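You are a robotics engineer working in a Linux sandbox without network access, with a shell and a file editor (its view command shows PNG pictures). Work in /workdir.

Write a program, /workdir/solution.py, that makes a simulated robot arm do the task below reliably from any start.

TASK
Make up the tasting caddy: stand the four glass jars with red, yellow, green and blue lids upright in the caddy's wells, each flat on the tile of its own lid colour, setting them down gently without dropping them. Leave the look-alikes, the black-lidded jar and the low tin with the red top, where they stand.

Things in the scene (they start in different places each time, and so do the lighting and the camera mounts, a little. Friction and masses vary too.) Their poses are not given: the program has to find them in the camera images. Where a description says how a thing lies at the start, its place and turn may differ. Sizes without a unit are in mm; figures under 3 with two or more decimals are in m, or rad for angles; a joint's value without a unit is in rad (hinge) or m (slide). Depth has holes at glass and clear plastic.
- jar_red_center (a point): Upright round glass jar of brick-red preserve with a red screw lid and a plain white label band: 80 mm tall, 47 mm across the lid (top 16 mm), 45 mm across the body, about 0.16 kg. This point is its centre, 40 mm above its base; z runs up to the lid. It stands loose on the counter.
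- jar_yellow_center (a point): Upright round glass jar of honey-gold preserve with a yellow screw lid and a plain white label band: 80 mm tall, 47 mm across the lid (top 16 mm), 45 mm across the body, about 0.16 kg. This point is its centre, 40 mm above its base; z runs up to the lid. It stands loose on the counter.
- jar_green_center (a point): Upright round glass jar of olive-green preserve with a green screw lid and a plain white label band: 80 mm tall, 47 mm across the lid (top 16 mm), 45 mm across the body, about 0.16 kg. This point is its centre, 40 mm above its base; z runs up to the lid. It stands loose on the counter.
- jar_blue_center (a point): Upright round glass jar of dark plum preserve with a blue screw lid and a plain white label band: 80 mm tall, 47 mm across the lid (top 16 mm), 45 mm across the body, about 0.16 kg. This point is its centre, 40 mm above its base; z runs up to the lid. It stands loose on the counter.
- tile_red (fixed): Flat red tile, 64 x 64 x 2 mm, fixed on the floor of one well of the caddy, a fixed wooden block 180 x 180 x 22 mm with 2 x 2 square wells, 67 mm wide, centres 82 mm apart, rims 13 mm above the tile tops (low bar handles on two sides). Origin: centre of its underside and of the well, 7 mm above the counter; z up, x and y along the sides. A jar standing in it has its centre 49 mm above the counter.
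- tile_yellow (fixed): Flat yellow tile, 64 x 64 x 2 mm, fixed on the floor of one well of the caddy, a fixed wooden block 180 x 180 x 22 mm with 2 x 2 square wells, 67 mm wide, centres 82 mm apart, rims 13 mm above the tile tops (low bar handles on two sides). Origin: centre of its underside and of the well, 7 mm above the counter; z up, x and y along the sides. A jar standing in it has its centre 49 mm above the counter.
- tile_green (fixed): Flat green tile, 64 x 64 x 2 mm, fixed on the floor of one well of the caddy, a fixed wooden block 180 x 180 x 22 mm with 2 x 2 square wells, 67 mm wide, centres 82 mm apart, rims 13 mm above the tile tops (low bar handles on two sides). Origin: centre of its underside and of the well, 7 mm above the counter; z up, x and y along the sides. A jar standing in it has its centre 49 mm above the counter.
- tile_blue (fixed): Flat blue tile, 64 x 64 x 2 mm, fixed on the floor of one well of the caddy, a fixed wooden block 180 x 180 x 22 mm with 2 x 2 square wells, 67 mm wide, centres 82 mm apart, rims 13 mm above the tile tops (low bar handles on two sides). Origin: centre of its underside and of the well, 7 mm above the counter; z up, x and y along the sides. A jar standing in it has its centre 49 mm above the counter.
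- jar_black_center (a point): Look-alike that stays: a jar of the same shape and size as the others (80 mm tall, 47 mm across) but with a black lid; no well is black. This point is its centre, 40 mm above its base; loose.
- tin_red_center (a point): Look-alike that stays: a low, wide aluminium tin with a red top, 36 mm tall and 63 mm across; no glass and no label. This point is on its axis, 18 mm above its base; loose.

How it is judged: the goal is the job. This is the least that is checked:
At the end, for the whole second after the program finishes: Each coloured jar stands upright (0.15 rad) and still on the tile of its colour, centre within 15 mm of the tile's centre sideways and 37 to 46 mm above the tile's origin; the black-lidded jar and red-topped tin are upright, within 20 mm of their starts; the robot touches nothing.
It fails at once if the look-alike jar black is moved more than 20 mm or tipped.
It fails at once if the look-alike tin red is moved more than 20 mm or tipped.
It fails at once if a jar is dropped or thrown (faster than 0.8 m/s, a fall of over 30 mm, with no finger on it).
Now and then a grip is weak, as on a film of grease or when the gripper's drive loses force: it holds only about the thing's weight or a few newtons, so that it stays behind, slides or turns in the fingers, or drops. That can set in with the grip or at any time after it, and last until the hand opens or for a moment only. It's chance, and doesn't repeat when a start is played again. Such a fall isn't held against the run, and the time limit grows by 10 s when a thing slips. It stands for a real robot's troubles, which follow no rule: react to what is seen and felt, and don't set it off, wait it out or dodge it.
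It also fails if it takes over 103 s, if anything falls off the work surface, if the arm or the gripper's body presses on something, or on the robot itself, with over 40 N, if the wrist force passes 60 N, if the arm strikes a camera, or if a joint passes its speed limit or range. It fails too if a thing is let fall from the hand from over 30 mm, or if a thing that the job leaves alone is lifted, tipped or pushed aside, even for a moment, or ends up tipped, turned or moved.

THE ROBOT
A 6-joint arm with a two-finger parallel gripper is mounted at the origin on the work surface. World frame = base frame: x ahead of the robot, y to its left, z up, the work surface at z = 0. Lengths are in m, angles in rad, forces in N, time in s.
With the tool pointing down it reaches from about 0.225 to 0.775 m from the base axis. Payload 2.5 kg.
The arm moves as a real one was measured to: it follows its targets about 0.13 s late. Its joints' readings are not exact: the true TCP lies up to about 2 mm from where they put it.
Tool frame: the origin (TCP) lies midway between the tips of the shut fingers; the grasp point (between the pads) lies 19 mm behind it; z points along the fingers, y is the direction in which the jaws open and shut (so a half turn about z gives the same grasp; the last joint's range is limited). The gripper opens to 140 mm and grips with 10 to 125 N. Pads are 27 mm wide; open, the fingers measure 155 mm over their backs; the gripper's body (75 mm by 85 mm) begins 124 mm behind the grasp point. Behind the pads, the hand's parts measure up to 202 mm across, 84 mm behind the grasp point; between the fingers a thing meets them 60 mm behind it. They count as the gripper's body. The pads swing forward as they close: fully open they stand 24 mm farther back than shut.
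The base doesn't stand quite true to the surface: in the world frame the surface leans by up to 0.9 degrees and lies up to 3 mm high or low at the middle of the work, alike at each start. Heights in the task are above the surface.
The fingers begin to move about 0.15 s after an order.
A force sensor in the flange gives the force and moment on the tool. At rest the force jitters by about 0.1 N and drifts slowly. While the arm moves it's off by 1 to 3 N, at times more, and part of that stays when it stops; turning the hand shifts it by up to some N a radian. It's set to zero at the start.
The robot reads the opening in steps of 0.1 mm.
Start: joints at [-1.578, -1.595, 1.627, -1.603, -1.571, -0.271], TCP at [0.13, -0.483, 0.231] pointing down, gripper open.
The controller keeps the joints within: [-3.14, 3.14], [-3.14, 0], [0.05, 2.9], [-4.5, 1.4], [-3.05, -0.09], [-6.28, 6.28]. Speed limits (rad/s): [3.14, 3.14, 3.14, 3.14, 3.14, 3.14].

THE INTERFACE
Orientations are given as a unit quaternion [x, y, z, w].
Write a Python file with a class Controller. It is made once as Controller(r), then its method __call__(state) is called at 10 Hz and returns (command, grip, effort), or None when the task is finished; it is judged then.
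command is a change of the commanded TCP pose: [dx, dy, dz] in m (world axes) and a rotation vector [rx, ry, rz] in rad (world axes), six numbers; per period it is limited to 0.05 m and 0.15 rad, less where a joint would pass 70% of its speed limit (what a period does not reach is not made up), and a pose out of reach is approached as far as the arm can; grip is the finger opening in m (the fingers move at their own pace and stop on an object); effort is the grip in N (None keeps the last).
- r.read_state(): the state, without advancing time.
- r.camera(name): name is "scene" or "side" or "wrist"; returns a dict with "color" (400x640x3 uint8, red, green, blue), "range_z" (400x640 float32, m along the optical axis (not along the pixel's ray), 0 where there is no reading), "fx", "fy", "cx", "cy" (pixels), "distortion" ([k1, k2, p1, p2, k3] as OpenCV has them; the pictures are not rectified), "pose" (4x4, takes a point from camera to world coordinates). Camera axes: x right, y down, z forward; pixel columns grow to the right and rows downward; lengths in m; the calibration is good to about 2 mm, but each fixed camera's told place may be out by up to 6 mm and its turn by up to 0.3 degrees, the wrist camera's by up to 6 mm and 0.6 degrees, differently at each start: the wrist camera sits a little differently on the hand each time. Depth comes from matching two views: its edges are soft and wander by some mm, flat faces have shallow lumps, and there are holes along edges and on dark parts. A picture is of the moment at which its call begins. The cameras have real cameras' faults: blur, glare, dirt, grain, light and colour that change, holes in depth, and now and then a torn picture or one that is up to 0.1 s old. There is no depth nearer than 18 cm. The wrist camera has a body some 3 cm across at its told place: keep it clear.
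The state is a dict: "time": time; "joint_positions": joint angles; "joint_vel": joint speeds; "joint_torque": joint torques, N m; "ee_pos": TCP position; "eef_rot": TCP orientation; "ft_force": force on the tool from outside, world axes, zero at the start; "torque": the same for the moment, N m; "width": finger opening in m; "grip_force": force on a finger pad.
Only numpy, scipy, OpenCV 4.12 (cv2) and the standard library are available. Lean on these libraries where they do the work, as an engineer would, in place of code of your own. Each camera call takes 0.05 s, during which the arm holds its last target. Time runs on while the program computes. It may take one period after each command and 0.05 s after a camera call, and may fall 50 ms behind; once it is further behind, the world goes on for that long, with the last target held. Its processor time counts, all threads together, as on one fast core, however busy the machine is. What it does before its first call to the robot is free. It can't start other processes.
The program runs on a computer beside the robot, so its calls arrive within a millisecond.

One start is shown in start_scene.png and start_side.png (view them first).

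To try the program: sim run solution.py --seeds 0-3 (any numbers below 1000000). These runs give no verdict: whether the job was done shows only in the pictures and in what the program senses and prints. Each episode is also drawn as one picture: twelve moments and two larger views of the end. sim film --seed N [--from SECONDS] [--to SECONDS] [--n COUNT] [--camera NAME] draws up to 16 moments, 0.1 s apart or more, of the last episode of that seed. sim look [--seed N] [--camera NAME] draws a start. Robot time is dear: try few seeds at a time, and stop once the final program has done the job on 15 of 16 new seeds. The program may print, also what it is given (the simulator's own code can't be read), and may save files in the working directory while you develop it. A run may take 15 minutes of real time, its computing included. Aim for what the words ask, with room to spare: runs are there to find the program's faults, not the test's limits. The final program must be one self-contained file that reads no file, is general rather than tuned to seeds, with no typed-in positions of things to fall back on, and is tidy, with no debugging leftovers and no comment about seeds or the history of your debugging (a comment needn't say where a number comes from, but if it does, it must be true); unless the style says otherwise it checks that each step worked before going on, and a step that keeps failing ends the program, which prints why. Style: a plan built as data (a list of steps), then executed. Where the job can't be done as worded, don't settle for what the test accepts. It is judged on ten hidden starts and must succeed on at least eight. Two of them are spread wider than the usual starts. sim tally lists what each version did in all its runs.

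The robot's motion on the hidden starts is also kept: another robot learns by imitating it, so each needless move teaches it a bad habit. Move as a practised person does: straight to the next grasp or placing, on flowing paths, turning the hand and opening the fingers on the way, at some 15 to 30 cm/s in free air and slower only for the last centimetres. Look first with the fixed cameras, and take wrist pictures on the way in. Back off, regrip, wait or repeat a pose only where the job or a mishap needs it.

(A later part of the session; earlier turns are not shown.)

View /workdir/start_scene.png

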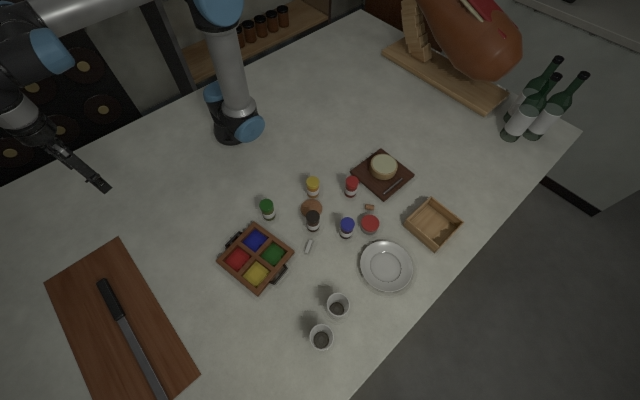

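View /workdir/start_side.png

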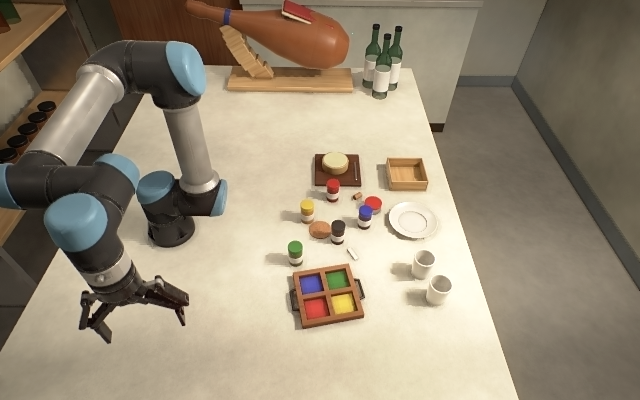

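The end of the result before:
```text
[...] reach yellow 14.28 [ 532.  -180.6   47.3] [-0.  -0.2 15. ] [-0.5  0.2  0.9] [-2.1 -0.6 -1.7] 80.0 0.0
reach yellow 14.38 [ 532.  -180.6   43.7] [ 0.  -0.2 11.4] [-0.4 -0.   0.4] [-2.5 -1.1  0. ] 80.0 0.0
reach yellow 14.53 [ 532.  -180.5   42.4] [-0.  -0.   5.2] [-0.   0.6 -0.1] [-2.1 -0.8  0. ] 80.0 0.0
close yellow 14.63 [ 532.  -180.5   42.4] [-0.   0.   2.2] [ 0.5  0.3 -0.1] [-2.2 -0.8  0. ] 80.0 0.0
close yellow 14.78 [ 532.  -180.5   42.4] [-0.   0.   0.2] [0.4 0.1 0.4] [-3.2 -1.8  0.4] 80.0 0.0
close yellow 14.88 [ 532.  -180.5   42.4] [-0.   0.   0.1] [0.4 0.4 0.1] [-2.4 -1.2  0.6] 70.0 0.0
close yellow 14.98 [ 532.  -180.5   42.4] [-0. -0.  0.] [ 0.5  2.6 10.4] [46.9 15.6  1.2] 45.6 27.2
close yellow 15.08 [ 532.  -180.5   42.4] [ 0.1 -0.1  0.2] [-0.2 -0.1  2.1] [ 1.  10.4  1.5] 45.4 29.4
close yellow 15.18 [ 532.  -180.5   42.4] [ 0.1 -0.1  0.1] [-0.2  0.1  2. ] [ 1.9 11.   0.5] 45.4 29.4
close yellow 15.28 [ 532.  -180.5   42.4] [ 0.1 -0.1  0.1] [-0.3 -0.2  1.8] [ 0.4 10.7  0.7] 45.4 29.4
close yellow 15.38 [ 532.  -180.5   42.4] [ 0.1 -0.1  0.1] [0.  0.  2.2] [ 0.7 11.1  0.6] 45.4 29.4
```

```bash
cd /workdir; cat > v4.py <<'E'
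import pickle,numpy as np,cv2
for e in (0,1):
    log,pics=pickle.load(open(f'data/e{e}.pkl','rb'));o=[]
    for i in (4,6,8,11,13,15,16,18,22,27):
        t,s,c=pics[i];z=cv2.applyColorMap(np.clip((c['range_z']-.15)/.35*255,0,255).astype('u1'),cv2.COLORMAP_TURBO)
        im=cv2.resize(np.hstack([c['color'][:,:,::-1],z]),None,fx=.75,fy=.75,interpolation=cv2.INTER_AREA);cv2.putText(im,f"{i} {t} {s['ee_pos'][2]:.3f}",(5,20),0,.6,(0,0,255),2);o.append(im)
    cv2.imwrite('ab'[e]+'.png',np.vstack([np.hstack(o[i:i+2]) for i in range(0,10,2)]))
    print([(t,round(s['width']*1e3,1),round(s['grip_force'],1)) for t,s,p,g in log if t[:3]=='set'][::4])
E
python3 v4.py
```

View /workdir/a.png

View /workdir/b.png

```text
[('set red', 45.6, 23.3), ('set red', 45.6, 23.3), ('set red', 45.6, 23.3), ('set yellow', 45.0, 31.8), ('set yellow', 45.1, 32.8), ('set green', 45.3, 29.8), ('set green', 45.3, 29.7), ('set green', 45.3, 30.8), ('set blue', 45.3, 29.8), ('set blue', 45.3, 29.8), ('set blue', 45.3, 31.0)]
[('set red', 45.3, 29.8), ('set red', 45.3, 29.8), ('set red', 45.4, 31.3), ('set yellow', 45.3, 29.7), ('set yellow', 45.3, 29.7), ('set green', 45.4, 29.7), ('set green', 45.4, 29.7), ('set green', 45.4, 31.1), ('set blue', 45.3, 29.8), ('set blue', 45.3, 29.8)]
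```

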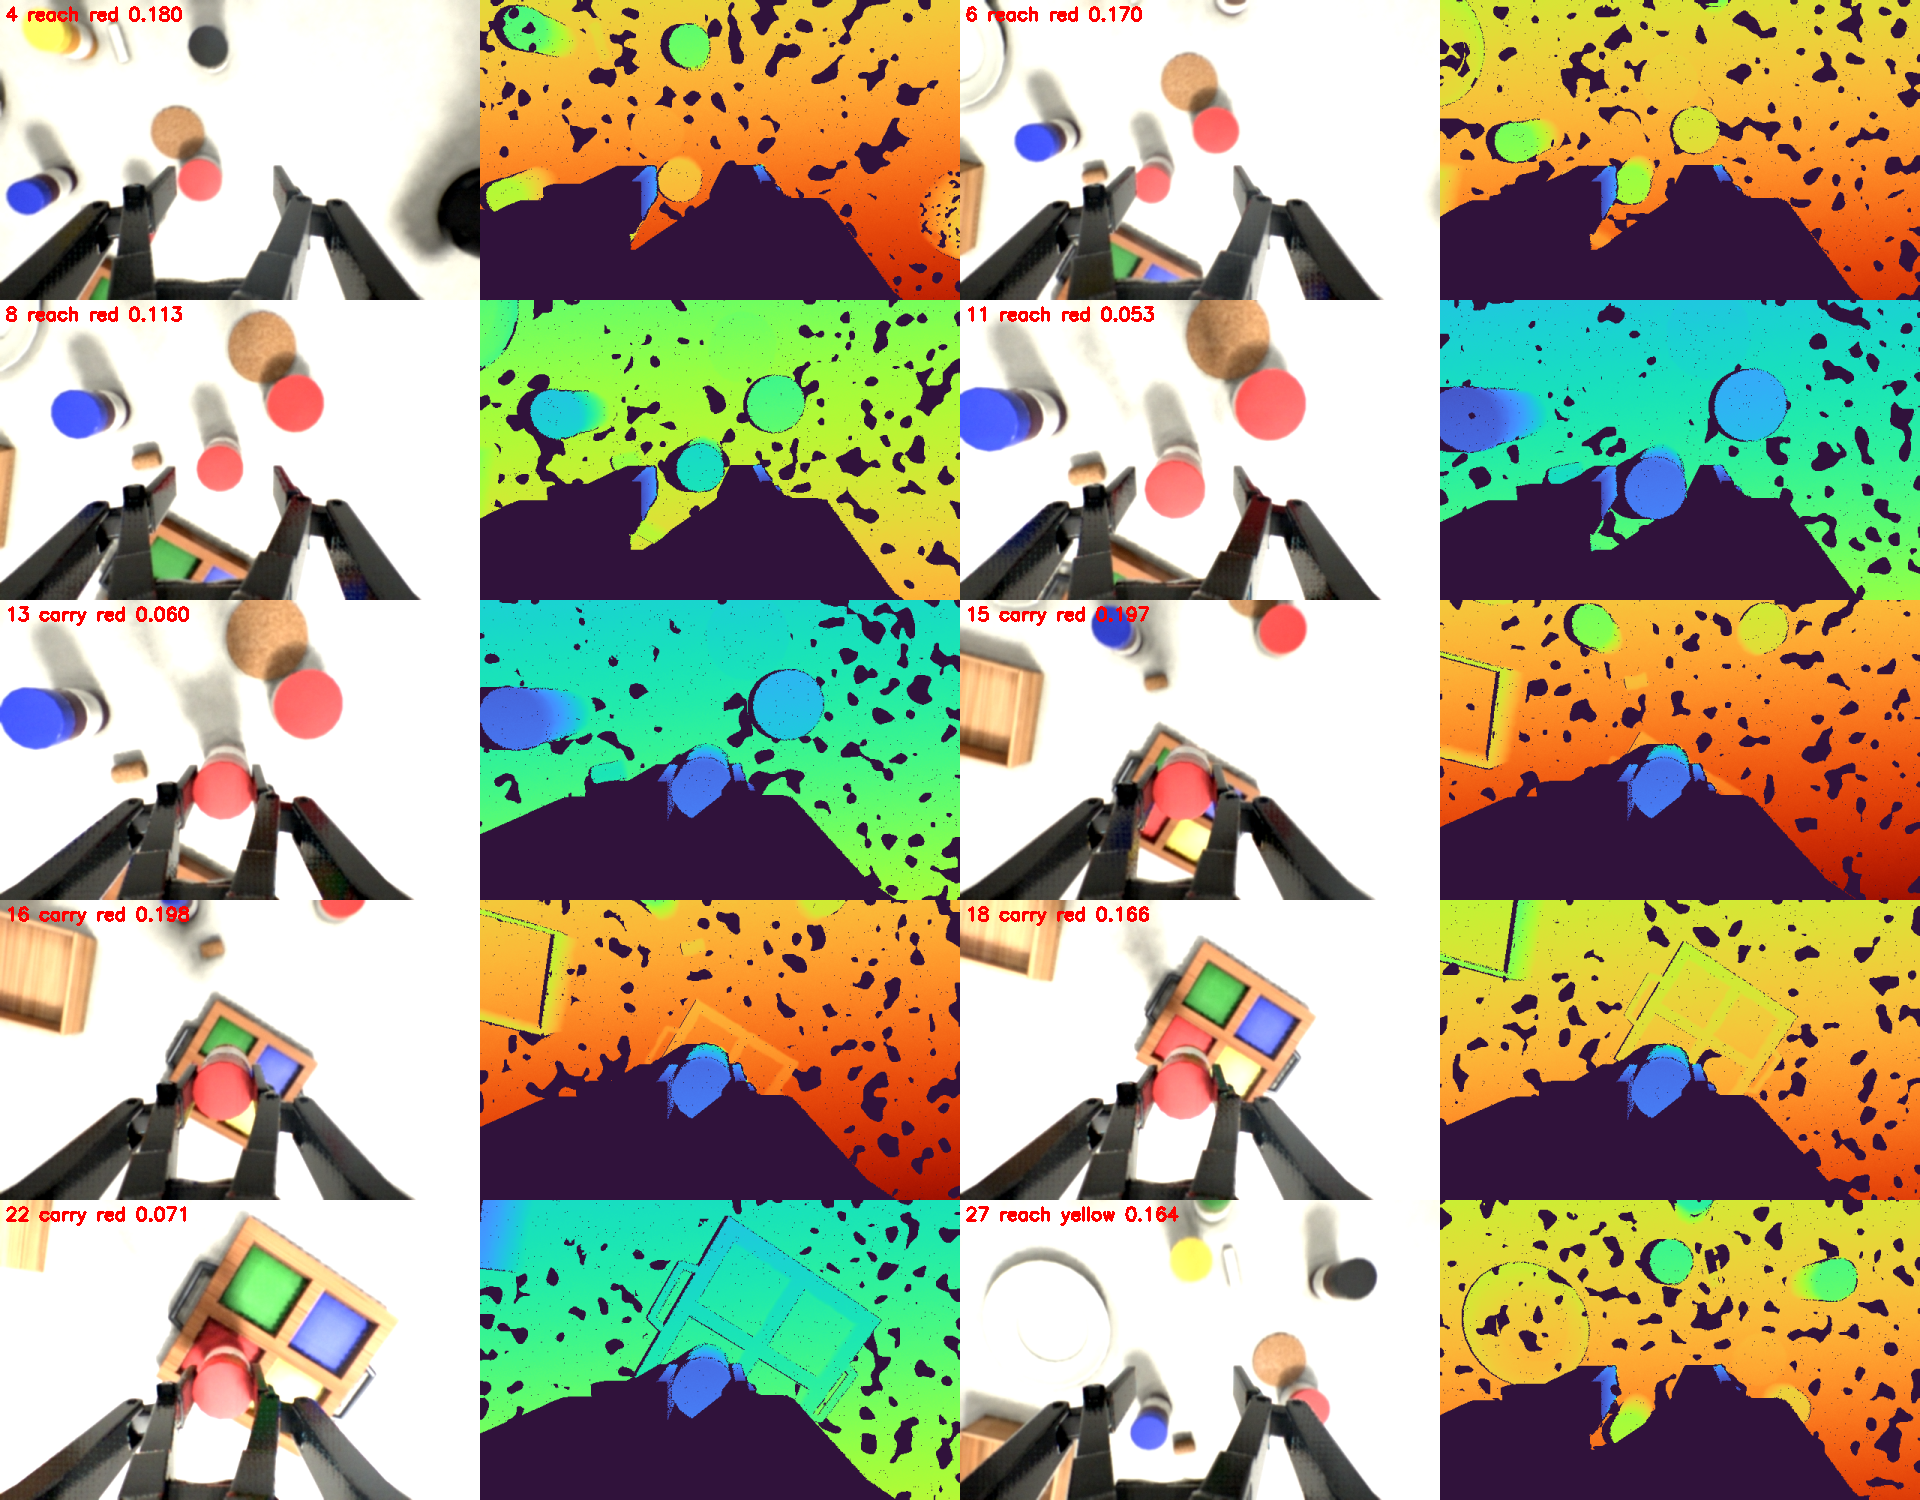

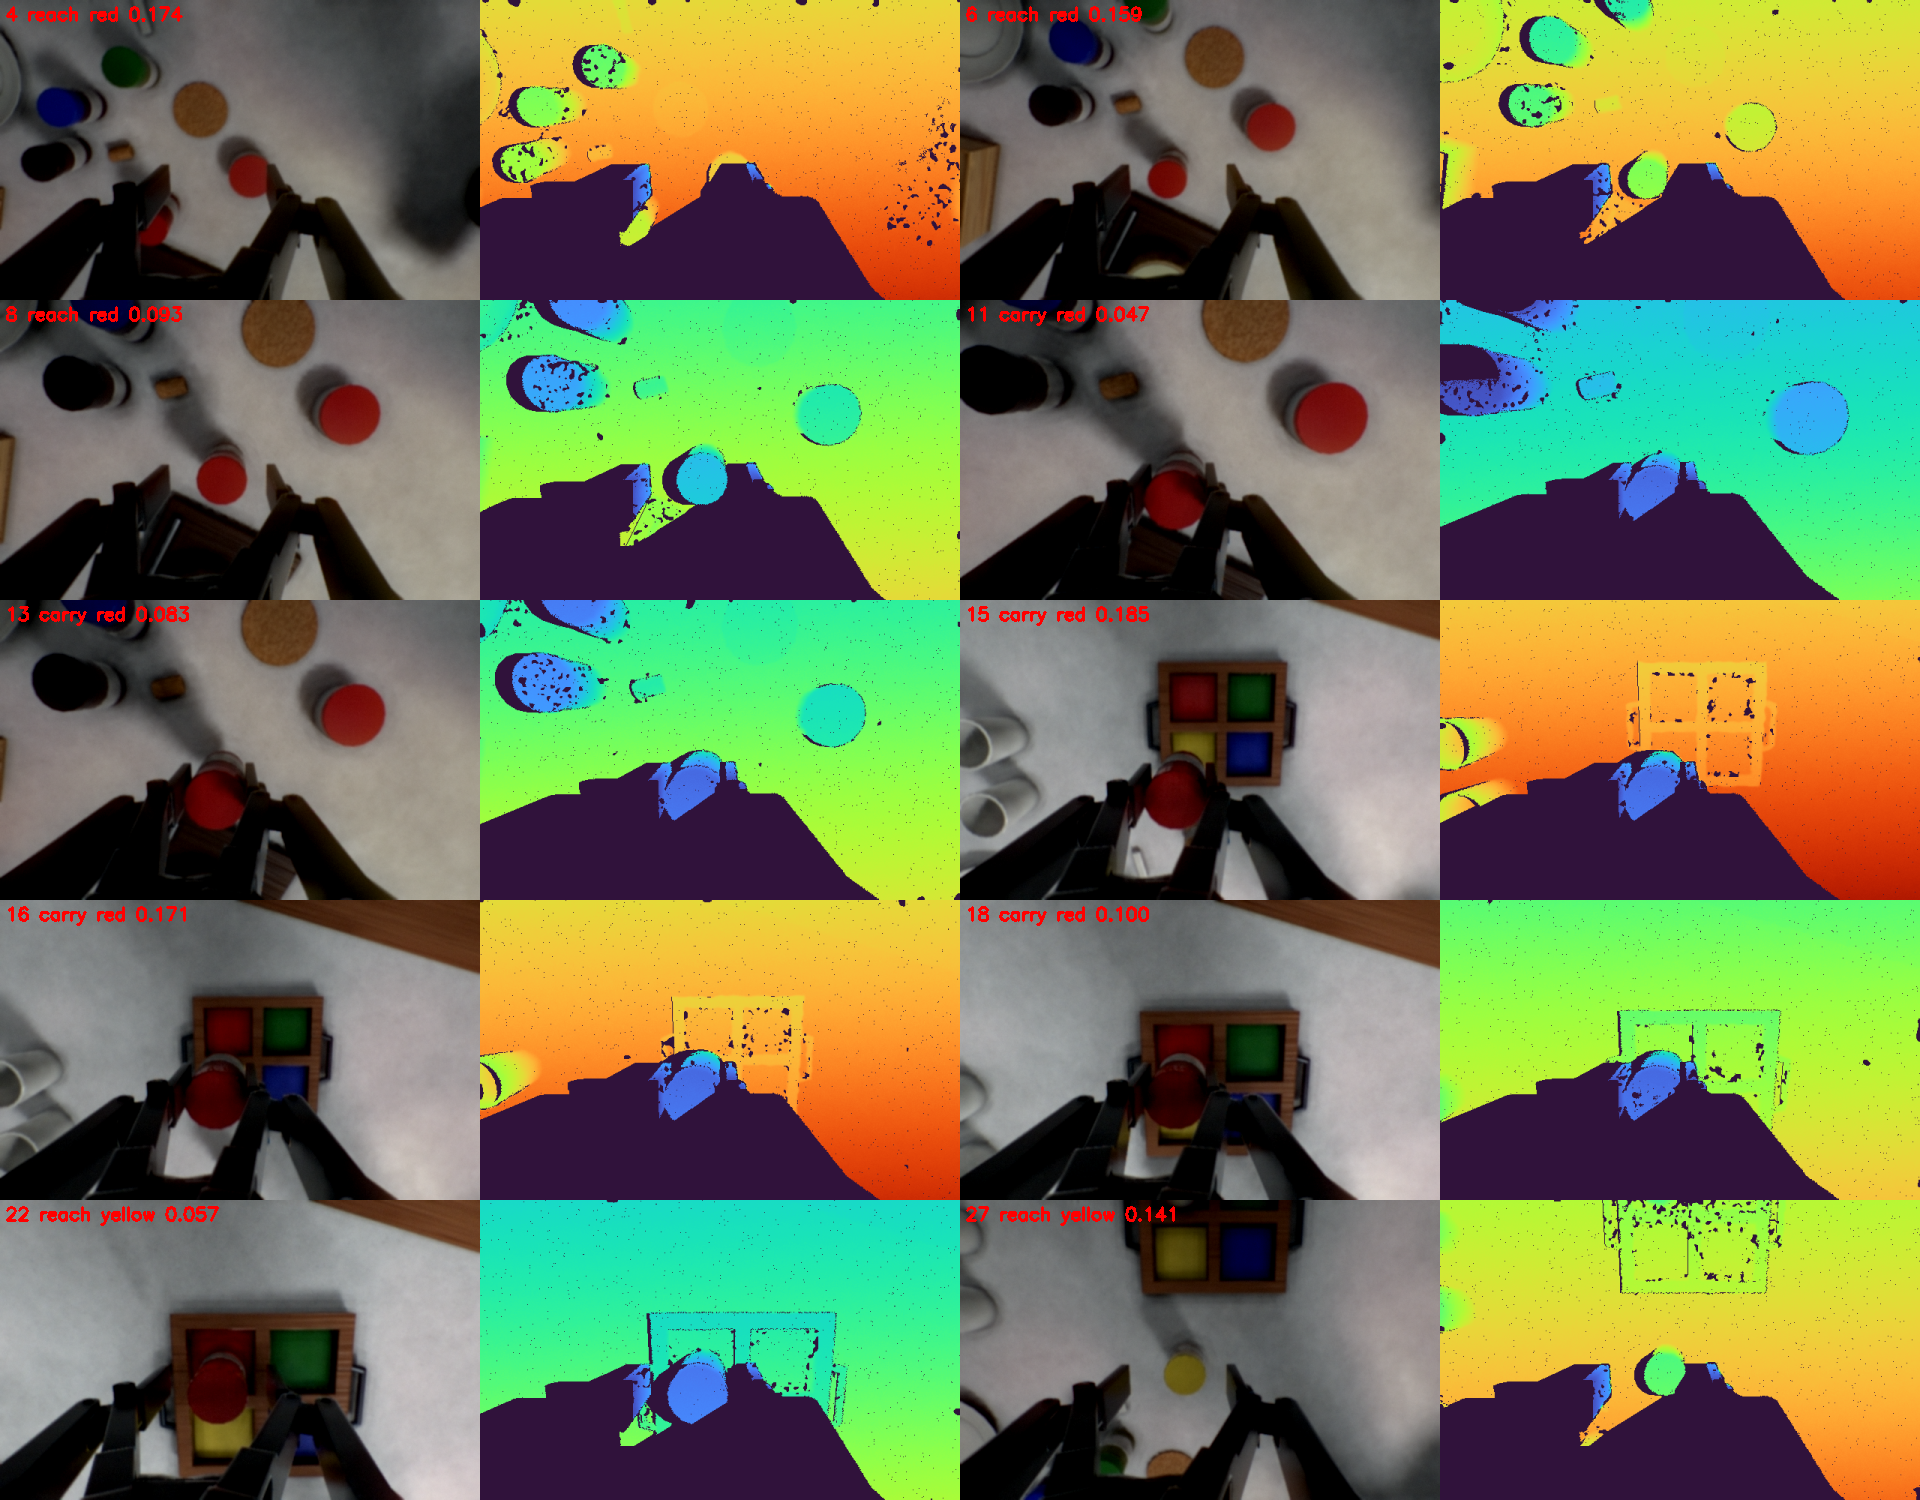

